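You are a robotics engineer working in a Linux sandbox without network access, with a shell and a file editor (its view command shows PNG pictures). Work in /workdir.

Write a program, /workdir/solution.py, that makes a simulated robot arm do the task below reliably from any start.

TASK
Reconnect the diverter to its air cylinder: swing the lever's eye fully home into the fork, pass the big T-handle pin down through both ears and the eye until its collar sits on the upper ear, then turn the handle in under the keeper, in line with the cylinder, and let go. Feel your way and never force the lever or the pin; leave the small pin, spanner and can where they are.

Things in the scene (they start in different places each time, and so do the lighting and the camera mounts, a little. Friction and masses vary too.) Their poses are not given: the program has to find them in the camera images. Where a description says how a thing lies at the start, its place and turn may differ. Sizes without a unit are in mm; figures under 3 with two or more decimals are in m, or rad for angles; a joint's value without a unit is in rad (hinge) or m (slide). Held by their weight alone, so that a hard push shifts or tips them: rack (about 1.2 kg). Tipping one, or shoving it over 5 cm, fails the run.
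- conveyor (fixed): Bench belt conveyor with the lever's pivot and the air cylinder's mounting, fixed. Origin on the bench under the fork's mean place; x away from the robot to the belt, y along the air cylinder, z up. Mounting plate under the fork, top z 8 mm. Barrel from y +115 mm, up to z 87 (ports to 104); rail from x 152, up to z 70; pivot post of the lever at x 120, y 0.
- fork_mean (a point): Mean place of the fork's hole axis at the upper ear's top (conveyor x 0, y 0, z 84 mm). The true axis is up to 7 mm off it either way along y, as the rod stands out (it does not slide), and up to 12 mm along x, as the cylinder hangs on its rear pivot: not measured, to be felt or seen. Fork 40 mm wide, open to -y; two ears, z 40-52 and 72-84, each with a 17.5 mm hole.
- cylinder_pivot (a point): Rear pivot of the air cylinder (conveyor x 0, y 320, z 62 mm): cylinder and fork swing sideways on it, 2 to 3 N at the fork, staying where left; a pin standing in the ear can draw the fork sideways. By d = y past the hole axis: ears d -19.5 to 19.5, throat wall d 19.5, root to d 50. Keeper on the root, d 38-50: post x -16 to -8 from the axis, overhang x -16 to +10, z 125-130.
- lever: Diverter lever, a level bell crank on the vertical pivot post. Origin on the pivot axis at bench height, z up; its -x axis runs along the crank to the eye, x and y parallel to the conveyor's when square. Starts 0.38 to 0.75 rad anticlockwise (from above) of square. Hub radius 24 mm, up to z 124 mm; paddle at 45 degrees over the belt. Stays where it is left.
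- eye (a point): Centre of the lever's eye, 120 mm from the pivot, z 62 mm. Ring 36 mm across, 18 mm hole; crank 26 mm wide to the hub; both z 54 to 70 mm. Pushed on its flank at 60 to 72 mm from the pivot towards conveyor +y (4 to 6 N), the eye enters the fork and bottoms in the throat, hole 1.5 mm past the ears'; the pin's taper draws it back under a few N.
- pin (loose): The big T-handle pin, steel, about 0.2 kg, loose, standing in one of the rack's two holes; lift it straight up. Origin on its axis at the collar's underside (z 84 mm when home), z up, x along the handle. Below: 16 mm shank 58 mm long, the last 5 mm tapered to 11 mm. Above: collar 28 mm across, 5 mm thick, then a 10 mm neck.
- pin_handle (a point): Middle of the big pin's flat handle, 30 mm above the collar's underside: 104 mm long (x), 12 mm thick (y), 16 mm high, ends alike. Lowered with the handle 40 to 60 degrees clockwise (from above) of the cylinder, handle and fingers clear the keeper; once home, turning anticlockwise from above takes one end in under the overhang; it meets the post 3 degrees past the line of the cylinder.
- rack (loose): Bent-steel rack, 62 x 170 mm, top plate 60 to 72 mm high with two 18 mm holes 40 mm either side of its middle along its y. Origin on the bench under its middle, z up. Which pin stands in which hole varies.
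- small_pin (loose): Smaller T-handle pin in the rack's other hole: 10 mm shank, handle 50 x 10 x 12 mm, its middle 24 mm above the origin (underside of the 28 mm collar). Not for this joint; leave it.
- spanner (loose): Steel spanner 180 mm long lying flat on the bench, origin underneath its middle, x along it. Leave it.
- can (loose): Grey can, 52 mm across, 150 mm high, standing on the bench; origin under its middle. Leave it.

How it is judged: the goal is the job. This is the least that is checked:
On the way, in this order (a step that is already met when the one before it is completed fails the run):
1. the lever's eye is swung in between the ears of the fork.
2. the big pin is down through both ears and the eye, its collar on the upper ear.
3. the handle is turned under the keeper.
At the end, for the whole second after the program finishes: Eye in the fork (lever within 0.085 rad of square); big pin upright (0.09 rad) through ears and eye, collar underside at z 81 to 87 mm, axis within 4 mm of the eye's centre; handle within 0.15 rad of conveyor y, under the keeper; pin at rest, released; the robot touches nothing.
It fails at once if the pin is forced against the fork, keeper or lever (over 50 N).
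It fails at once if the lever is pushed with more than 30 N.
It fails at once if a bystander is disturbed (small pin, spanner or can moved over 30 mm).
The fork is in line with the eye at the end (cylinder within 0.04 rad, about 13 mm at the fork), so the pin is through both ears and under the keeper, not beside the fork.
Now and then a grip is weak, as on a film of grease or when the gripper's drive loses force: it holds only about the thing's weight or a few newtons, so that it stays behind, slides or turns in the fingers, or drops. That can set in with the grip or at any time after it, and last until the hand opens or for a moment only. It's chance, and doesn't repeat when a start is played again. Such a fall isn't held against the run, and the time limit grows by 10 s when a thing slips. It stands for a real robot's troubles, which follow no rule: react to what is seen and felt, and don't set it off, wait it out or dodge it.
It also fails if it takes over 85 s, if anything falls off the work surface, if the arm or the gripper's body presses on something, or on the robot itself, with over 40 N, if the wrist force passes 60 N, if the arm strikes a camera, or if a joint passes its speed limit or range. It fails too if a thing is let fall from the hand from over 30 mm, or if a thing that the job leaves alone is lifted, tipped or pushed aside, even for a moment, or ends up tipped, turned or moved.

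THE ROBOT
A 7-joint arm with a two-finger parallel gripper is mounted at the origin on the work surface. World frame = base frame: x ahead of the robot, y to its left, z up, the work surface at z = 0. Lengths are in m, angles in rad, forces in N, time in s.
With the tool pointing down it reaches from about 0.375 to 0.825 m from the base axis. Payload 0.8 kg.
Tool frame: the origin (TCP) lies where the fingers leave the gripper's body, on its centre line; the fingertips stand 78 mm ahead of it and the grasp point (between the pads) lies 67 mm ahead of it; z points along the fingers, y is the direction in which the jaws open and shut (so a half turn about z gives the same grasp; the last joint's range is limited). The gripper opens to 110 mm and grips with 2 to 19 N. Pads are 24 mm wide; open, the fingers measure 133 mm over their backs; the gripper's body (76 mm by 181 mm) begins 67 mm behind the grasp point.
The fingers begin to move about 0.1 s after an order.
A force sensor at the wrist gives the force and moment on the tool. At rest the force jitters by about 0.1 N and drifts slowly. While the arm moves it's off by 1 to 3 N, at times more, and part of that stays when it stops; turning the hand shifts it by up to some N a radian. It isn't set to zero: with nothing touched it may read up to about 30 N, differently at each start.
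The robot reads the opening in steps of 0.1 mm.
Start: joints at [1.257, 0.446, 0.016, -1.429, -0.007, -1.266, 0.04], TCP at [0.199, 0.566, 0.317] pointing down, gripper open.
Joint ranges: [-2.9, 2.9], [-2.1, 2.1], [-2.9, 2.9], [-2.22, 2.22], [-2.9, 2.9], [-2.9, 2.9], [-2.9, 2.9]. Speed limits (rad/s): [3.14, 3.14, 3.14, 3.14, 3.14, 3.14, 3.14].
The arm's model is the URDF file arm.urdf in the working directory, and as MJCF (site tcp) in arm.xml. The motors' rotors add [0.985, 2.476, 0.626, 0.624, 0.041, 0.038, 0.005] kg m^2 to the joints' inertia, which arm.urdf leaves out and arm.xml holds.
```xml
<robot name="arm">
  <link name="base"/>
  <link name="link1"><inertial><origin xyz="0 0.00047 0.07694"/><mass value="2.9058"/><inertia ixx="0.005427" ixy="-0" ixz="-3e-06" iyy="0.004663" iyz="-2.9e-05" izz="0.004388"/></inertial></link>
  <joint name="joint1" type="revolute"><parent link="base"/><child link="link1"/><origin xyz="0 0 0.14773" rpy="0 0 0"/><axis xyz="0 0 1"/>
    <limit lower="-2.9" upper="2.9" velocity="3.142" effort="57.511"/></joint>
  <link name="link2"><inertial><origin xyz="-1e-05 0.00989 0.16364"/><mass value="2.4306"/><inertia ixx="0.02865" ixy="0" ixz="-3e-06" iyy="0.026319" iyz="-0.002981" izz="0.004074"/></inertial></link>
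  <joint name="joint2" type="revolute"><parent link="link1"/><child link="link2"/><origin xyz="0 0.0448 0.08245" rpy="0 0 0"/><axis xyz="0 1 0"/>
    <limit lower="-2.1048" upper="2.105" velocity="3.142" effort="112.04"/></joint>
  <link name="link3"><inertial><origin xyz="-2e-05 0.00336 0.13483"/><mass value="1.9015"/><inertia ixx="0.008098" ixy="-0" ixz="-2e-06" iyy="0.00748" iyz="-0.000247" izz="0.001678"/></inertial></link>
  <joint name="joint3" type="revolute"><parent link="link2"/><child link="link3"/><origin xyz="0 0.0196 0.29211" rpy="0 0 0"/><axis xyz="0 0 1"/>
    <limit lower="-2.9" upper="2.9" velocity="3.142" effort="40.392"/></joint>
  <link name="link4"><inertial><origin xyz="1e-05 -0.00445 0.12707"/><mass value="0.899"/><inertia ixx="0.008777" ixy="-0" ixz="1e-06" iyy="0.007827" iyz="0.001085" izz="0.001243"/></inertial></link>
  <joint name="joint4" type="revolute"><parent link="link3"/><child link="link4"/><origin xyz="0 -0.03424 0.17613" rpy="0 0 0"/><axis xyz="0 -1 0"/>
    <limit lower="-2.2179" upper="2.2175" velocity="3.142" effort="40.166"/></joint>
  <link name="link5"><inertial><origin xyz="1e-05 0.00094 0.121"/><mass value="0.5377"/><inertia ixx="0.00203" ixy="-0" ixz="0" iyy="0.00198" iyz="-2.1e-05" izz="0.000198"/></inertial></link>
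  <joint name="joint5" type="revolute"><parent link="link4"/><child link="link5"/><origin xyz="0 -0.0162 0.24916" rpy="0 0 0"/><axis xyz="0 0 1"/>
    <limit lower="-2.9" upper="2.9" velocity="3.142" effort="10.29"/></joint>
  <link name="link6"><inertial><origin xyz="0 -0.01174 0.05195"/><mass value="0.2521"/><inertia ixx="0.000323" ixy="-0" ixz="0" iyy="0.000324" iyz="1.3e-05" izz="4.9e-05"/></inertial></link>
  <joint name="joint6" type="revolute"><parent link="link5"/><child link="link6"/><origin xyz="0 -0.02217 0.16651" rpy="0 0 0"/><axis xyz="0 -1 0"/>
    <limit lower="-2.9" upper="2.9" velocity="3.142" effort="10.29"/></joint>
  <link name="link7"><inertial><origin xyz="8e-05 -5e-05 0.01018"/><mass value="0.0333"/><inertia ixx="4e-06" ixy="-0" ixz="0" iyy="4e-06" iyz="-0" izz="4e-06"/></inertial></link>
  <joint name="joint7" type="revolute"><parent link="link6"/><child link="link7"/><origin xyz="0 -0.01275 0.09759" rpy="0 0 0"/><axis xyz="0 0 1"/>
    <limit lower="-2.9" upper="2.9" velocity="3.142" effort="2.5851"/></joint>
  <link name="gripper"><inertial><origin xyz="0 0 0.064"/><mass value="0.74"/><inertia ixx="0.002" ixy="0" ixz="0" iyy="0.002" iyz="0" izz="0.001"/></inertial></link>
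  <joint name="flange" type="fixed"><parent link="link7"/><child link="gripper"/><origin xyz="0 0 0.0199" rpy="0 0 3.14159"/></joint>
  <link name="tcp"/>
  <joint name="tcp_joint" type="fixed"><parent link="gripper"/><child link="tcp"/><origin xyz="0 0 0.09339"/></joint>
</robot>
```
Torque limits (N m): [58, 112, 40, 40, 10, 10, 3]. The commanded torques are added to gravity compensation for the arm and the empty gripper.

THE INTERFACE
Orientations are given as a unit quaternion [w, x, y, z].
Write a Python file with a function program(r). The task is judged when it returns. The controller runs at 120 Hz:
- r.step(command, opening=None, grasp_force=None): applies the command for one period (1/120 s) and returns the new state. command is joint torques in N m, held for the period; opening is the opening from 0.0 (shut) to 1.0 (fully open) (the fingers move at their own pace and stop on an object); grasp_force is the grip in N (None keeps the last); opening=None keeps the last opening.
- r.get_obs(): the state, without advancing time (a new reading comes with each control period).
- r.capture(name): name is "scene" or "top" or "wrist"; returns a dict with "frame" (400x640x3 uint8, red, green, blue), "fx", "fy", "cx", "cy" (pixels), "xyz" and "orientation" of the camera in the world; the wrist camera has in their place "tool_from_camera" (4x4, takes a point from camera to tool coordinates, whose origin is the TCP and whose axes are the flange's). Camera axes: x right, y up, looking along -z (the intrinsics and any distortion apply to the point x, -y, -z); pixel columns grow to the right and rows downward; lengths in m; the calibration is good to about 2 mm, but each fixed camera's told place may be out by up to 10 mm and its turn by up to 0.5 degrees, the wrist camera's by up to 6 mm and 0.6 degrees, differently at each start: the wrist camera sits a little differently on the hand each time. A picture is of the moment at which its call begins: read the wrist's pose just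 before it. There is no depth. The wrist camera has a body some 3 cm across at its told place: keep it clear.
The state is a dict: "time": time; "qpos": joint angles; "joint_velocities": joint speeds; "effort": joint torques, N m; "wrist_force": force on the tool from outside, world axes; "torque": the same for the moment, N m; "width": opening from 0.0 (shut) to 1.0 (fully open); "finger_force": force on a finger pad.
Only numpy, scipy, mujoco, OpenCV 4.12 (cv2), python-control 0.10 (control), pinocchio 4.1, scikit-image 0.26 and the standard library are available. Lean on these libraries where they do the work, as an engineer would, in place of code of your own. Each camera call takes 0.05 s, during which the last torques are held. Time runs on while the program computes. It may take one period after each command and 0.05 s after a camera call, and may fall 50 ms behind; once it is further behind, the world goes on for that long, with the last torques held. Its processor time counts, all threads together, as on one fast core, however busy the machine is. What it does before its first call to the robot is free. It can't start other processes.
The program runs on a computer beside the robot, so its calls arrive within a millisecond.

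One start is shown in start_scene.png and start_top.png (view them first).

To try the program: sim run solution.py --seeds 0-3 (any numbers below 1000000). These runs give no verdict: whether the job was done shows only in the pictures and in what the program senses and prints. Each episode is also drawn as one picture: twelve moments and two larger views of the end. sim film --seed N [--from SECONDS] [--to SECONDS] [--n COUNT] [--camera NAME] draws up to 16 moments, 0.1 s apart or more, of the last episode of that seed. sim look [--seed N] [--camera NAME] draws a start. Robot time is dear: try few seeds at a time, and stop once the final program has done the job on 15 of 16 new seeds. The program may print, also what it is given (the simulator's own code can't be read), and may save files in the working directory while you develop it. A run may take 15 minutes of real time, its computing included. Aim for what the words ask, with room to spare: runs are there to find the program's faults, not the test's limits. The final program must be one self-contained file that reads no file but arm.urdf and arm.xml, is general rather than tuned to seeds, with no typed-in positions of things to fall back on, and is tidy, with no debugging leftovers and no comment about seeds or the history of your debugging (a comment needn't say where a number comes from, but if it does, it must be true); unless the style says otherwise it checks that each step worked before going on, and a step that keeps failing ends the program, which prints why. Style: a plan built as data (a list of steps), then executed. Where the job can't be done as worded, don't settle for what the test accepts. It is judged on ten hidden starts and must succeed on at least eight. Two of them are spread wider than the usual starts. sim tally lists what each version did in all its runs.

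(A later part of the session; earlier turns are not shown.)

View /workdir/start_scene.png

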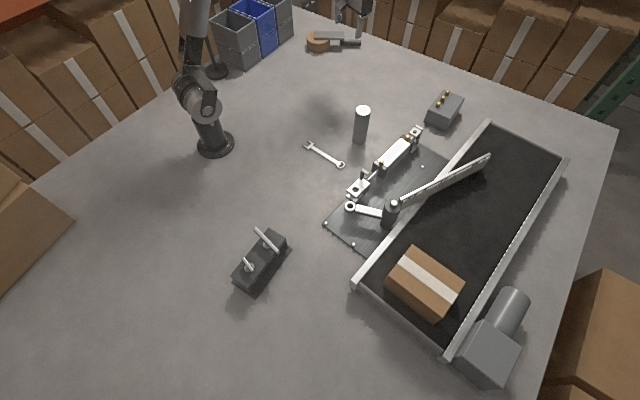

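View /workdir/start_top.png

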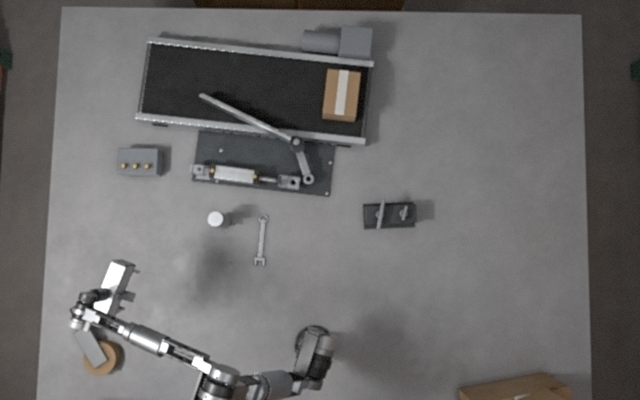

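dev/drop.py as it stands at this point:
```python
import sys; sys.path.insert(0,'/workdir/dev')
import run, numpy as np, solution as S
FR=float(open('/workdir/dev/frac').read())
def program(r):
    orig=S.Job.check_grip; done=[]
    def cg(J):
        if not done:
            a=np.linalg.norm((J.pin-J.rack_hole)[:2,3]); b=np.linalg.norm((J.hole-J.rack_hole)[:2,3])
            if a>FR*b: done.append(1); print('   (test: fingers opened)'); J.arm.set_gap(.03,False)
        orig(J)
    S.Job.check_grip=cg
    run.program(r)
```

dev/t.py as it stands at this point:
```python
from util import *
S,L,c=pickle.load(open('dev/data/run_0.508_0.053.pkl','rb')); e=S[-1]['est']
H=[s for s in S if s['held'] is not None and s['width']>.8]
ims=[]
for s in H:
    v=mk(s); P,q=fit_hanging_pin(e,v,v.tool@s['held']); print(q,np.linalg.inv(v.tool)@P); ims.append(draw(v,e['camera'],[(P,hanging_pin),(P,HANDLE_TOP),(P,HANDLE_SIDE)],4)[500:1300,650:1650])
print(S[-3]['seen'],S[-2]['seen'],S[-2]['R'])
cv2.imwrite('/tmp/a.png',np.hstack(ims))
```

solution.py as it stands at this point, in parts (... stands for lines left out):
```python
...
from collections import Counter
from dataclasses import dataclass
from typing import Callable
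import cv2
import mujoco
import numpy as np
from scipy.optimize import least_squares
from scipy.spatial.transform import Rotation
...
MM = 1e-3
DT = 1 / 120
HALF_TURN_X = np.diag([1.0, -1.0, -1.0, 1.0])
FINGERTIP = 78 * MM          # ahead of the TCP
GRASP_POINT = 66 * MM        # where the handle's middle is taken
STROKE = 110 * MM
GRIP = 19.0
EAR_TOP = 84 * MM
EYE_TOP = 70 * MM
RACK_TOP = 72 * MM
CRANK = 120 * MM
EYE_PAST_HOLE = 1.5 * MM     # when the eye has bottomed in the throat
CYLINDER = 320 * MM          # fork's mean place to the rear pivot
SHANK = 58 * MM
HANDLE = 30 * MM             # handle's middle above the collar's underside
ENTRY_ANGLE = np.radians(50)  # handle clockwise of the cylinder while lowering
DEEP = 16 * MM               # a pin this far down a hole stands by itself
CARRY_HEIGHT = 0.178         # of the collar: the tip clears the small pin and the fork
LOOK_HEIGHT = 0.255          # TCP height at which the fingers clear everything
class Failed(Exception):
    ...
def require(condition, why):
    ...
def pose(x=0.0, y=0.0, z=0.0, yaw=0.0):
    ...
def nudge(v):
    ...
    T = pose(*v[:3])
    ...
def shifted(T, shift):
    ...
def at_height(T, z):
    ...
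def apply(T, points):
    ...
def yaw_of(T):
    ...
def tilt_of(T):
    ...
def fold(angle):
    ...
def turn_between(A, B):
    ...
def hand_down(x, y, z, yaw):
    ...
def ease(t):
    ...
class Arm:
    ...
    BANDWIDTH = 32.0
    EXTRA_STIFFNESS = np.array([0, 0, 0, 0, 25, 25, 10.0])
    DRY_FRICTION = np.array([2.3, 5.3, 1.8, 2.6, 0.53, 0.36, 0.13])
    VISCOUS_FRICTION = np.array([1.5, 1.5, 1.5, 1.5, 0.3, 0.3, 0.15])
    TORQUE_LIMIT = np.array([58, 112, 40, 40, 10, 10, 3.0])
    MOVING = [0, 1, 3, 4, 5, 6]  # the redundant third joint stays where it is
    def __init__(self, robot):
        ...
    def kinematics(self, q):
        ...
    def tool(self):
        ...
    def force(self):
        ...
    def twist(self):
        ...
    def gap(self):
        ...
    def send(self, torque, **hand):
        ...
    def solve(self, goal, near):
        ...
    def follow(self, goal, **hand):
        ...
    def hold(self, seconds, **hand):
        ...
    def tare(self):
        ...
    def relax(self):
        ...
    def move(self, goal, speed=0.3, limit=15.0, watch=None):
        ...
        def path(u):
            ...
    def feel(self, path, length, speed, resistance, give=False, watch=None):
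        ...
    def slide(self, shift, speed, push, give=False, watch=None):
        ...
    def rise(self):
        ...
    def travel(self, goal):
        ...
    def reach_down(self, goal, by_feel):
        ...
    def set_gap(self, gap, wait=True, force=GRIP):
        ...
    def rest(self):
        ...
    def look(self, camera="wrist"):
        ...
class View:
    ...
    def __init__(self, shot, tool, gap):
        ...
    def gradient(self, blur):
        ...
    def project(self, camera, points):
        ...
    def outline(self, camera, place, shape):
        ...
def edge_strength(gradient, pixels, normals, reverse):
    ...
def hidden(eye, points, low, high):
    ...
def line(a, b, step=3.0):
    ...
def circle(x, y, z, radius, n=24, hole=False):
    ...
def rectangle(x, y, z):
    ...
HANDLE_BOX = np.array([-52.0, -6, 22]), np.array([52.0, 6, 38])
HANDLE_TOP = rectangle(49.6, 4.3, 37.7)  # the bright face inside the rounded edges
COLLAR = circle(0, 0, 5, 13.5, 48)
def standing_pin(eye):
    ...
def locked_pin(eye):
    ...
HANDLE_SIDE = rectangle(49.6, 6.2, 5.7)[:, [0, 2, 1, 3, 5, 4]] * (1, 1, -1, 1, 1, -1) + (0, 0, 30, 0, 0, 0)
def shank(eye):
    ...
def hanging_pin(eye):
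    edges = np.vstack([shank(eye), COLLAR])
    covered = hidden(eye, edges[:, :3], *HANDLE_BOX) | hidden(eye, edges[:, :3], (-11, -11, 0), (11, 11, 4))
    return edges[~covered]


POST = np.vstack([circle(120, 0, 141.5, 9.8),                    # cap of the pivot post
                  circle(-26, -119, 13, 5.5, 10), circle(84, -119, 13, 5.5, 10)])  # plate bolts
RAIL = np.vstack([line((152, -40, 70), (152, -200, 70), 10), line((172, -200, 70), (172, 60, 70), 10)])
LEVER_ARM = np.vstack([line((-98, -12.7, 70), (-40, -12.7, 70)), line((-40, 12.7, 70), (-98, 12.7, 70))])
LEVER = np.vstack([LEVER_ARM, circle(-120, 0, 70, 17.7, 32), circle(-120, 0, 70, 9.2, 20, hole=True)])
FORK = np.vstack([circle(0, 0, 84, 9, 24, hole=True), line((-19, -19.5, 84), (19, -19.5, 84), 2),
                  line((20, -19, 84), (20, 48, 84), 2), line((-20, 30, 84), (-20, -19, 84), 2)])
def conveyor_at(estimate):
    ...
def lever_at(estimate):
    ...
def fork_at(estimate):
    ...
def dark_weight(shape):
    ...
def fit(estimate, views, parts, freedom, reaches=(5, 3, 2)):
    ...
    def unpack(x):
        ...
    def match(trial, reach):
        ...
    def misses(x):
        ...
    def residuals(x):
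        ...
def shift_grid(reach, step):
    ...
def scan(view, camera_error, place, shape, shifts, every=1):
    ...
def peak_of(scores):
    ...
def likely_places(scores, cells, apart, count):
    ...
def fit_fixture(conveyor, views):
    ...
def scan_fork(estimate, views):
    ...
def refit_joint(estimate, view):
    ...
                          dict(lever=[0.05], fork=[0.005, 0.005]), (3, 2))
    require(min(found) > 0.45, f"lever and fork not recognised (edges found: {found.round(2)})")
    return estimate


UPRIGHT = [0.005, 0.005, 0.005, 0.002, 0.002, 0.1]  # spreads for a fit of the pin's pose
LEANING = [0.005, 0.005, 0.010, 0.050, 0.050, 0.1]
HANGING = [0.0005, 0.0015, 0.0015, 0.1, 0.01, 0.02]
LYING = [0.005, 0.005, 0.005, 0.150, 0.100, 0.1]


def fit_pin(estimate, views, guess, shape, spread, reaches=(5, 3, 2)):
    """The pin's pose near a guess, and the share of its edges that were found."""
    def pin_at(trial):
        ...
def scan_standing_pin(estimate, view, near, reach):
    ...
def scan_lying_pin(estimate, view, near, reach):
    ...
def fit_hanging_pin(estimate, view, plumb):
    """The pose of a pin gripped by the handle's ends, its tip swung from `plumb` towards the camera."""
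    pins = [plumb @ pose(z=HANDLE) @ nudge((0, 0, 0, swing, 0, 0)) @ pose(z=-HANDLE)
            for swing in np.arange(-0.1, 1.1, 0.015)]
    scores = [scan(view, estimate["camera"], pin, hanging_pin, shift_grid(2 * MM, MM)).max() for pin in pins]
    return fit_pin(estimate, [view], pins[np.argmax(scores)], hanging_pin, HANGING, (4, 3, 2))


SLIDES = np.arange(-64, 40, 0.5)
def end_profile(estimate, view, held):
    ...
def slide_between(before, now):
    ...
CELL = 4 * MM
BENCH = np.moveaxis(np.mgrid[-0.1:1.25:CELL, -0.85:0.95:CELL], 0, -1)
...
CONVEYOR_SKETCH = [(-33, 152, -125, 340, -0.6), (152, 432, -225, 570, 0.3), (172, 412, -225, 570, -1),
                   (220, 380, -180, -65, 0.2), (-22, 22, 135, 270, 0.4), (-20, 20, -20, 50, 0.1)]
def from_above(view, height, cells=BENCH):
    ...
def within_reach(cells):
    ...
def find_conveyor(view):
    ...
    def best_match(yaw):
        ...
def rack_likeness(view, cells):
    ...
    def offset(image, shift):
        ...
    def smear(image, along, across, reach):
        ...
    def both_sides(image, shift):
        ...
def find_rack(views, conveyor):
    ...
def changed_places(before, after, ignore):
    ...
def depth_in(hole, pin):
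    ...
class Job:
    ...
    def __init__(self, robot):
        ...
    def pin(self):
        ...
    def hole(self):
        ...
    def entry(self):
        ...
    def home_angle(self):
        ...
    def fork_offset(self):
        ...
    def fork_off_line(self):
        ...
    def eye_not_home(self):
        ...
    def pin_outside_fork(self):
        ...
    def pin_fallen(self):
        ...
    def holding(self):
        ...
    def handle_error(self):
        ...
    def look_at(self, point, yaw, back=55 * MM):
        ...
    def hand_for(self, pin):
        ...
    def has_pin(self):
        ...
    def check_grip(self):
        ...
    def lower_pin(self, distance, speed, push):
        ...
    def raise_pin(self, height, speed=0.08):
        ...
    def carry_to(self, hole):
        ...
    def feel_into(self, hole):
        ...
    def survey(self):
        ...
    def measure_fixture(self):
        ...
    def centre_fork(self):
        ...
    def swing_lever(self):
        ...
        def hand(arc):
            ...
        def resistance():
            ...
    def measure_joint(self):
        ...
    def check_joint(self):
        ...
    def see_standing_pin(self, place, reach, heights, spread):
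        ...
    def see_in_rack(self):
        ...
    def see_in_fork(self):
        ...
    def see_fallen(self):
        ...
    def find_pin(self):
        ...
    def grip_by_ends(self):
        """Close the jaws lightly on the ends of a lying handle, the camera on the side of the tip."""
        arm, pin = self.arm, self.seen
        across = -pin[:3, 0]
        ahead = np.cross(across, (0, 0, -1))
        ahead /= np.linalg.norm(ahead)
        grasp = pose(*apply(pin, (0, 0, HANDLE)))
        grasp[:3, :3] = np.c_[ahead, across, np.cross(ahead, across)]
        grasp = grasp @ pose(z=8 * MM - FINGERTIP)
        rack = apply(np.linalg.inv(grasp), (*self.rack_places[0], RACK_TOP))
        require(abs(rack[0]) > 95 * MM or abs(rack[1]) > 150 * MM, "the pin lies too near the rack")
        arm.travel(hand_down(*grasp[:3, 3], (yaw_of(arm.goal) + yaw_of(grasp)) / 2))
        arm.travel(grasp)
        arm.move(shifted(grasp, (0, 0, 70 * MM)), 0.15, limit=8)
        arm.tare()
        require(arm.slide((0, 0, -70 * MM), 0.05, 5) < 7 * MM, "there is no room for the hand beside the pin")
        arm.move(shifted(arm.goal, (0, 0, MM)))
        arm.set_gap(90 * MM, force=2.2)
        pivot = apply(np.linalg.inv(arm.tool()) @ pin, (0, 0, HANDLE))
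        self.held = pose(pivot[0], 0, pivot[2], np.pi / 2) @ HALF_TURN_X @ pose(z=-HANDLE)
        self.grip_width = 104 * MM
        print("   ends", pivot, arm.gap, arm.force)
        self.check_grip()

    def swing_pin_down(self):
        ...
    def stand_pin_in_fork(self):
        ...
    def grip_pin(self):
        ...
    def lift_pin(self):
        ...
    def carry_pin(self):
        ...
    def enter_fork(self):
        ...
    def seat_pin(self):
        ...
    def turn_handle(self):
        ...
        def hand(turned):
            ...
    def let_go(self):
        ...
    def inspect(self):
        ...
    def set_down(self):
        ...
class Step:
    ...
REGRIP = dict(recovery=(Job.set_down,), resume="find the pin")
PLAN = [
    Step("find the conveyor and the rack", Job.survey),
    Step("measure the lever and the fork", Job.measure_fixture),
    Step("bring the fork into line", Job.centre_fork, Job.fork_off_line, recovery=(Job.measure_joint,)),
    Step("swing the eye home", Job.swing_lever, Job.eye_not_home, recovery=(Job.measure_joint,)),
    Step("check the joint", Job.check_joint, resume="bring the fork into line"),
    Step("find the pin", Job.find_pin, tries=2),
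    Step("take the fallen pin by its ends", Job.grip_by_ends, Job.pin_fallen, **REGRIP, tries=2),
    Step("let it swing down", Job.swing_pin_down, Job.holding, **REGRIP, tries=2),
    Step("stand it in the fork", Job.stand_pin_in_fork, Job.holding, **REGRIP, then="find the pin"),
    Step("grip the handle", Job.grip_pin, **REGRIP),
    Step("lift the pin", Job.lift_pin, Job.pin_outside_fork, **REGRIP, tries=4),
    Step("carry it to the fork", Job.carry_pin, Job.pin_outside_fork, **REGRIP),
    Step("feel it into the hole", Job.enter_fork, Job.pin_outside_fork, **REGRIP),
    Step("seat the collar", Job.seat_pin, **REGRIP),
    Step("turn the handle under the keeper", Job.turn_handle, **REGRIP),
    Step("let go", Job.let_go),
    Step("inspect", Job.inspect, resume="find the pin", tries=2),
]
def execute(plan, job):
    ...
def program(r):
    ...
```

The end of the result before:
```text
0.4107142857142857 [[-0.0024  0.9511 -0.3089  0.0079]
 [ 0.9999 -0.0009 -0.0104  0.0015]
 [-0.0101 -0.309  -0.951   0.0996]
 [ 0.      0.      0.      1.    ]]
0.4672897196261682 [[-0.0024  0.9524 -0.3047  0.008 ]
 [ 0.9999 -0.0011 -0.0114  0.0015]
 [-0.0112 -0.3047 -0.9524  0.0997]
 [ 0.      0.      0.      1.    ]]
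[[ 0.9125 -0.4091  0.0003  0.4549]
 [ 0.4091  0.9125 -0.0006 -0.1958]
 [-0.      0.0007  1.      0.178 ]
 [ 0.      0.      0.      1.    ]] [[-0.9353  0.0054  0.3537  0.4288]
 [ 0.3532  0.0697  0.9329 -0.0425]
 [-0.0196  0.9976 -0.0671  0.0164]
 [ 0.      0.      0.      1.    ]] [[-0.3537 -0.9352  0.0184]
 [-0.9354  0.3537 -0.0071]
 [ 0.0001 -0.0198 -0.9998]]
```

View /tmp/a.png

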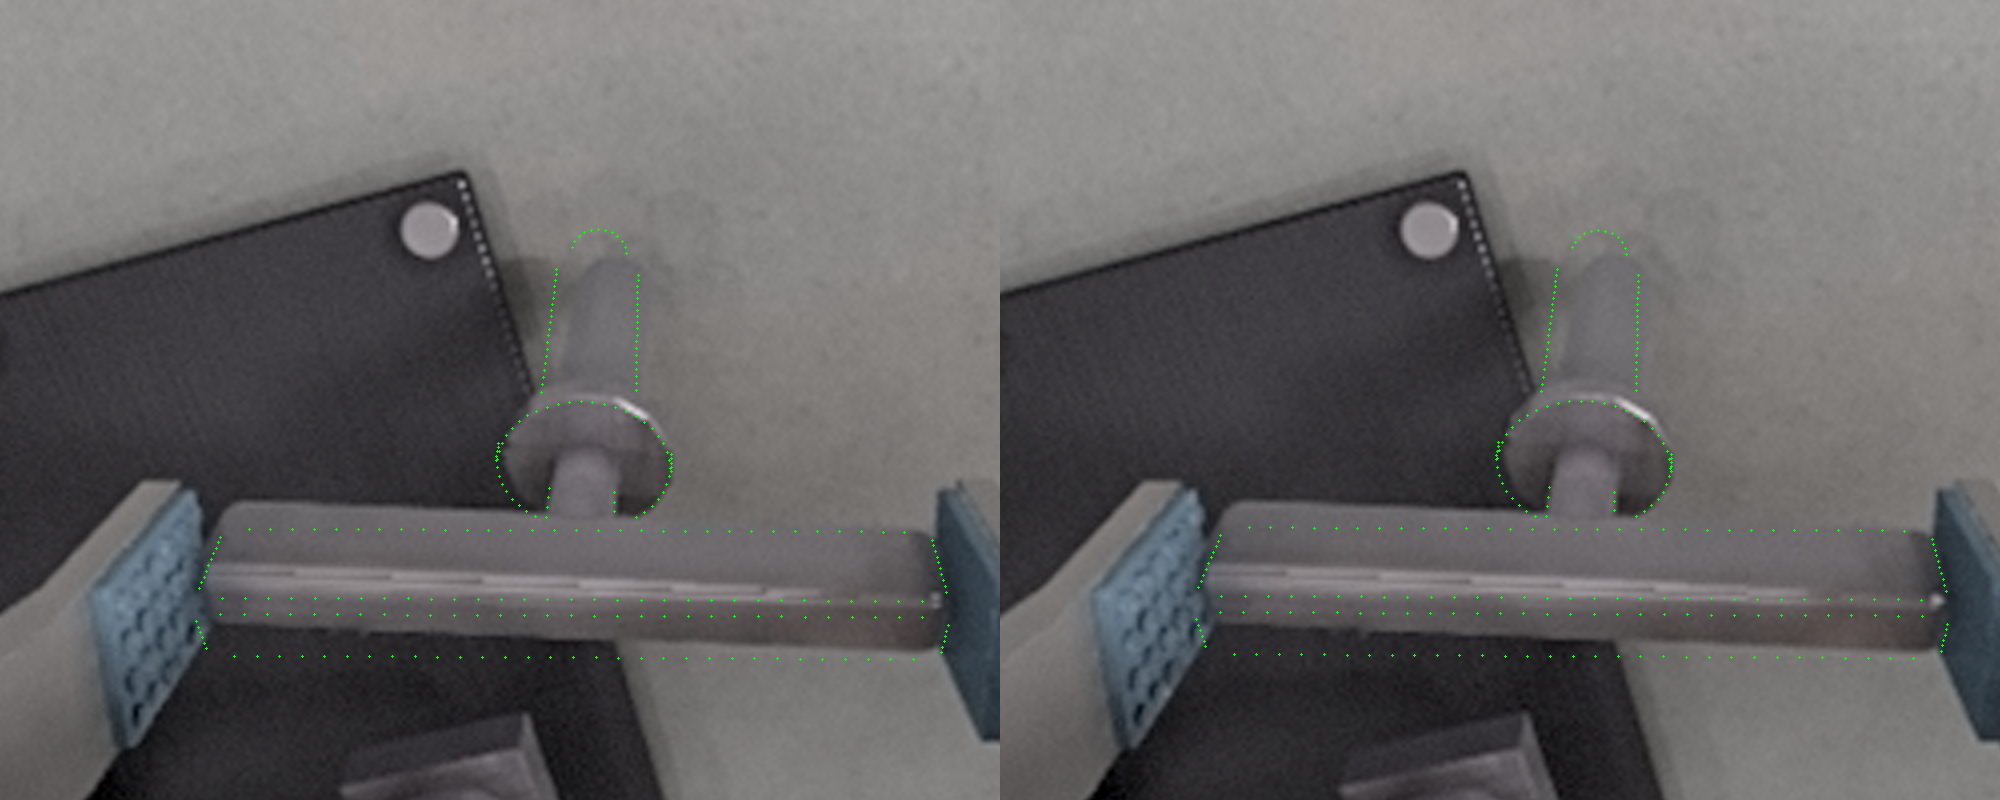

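```bash
cd /workdir; python - <<'E'
s=open('solution.py').read()
s=s.replace('''    return edges[~covered]
''','''    out = np.array([0, 30 - eye[2], eye[1]]) / np.hypot(eye[1], eye[2] - 30)
    corner = np.sign(out) * (0, 3.5, 5.5) + 2.5 * out
    sides = [line((0, 0, 30) + k * (corner - (45, 0, 0)), (0, 0, 30) + k * (corner + (45, 0, 0))) for k in (1, -1)]
    return np.vstack([edges[~covered], *sides])
''')
s=s.replace("HANGING = [0.0005, 0.0015, 0.0015, 0.1, 0.01, 0.02]","HANGING = [0.0005, 0.003, 0.002, 0.1, 0.04, 0.04]").replace("HANGING, (4, 3, 2))","HANGING, (7, 5, 4, 3, 2))").replace("shift_grid(2 * MM, MM)","shift_grid(3 * MM, MM)")
s=s.replace("across = -pin[:3, 0]","across = pin[:3, 0]")
open('solution.py','w').write(s)
E
sed -i 's/,(P,HANDLE_TOP),(P,HANDLE_SIDE)//' dev/t.py; python dev/t.py | head -8
```

View /tmp/a.png

```text
0.6415094339622641 [[-0.0062  0.9752 -0.2211  0.0056]
 [ 0.9981 -0.0076 -0.0614  0.0021]
 [-0.0616 -0.2211 -0.9733  0.1047]
 [ 0.      0.      0.      1.    ]]
0.6415094339622641 [[-0.008   0.9739 -0.2268  0.0056]
 [ 0.9979 -0.0066 -0.0638  0.0021]
 [-0.0637 -0.2268 -0.9718  0.105 ]
 [ 0.      0.      0.      1.    ]]
```

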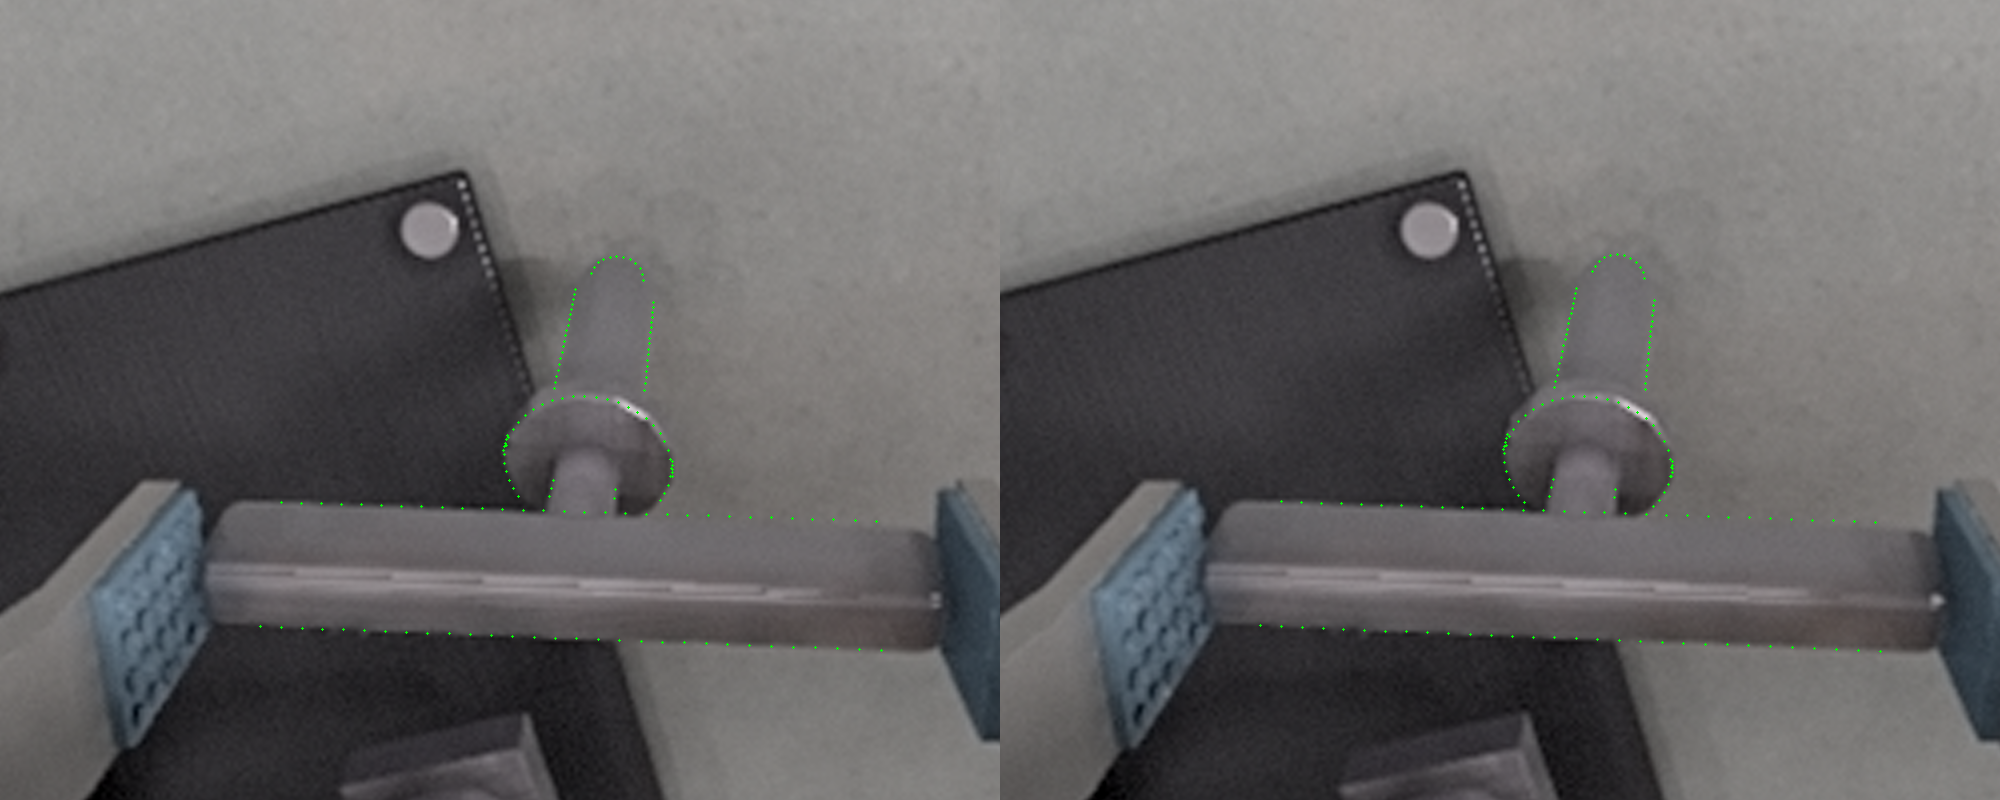

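```bash
cd /workdir; sed -i 's/force=2.2/force=2.5/' solution.py; echo 0.15 > dev/frac; sim run dev/drop.py --seeds 8-9
```

```text
seed 8: ran (33.09 s, 1.28 s of it while the program computed)
  peaks (forces smoothed over 0.04 s; joint_speed as a share of its limit): {'wrist_N': 15.66, 'joint_speed': 0.69}
  printed:
      0.0 s  find the conveyor and the rack
      0.3 s  measure the lever and the fork
       {'camera': [0.0024, -0.0029, 0.0018, -0.004, -0.0054, -0.0018], 'conveyor': [0.5141, -0.0607, -0.1188], 'fork': [-0.0094, -0.0018], 'lever': [0.5482]}
      6.7 s  bring the fork into line
      9.8 s  swing the eye home
       lever 0.005602265578664251 [  1.07974841 -13.50064541  -7.25670541]
     16.8 s  check the joint
       short 0.00011865635413553066 -0.0008512955538190621
     18.4 s  find the pin
       pin 0.7684210526315789 [ 0.39521826 -0.28082422  0.07200677] 2.9879575580567814
       pin 0.7989949748743719 [ 0.39525746 -0.28028377  0.0714056 ] -0.14747642549033813 0.0006982214863781489
     20.6 s  grip the handle
       grip 0.011897305171158052 [0.12713958 0.19626178 0.14952108] 16.42503708600998
     22.7 s  lift the pin
             failed: the pin has left the fingers
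     24.2 s  find the pin
       pin 0.7789473684210526 [ 0.39525913 -0.2808895   0.07182266] 2.994103661678387
       pin 0.7839195979899497 [ 0.39519485 -0.28036069  0.07121996] -0.13964347974975394 0.0007134810157666959
     25.8 s  grip the handle
       grip 0.011897305171158052 [-0.09884129 -0.07224816  0.2008056 ] 18.97117853164673
     27.9 s  lift the pin
       slide 0.0
     28.7 s  carry it to the fork
       (test: fingers opened)
             failed: the pin has left the fingers
     30.5 s  find the pin
             failed: the move is beyond the arm's reach
     31.3 s  find the pin
             failed: the move is beyond the arm's reach
    Stopped: 'find the pin' keeps failing: the move is beyond the arm's reach.
    dev/data/run_0.521_-0.079.pkl
seed 9: ran (28.54 s, 1.06 s of it while the program computed)
  peaks (forces smoothed over 0.04 s; joint_speed as a share of its limit): {'wrist_N': 15.5, 'joint_speed': 0.69}
  printed:
      0.0 s  find the conveyor and the rack
      0.3 s  measure the lever and the fork
       {'camera': [-0.0026, -0.0023, 0.0022, -0.0109, -0.0009, -0.0001], 'conveyor': [0.4594, -0.0565, 0.0052], 'fork': [0.0045, 0.0059], 'lever': [0.6911]}
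      6.6 s  bring the fork into line
      9.7 s  swing the eye home
       lever 0.004881134092184242 [  2.97457595 -13.97903372  -6.88885054]
     17.3 s  check the joint
       short -3.592813687195106e-05 0.00011021698476635448
     18.9 s  find the pin
       pin 1.0 [ 0.52905931 -0.31465431  0.07183478] 0.6302217118966515
       pin 0.9748743718592965 [ 0.5290363  -0.31440992  0.07097712] 0.6313160571762313 0.0009094873498536182
     21.1 s  grip the handle
       grip 0.011897305171158052 [ 0.16771682 -0.11604001 -0.17351747] 18.999957740306854
     23.2 s  lift the pin
       slide 0.0
     24.0 s  carry it to the fork
       (test: fingers opened)
             failed: the pin has left the fingers
     25.8 s  find the pin
             failed: the move is beyond the arm's reach
     26.8 s  find the pin
             failed: the move is beyond the arm's reach
    Stopped: 'find the pin' keeps failing: the move is beyond the arm's reach.
    dev/data/run_0.480_-0.064.pkl
seed 8 drawn, picture: /workdir/pics/film_14_8.png
seed 9 drawn, picture: /workdir/pics/film_14_9.png
2 run
```

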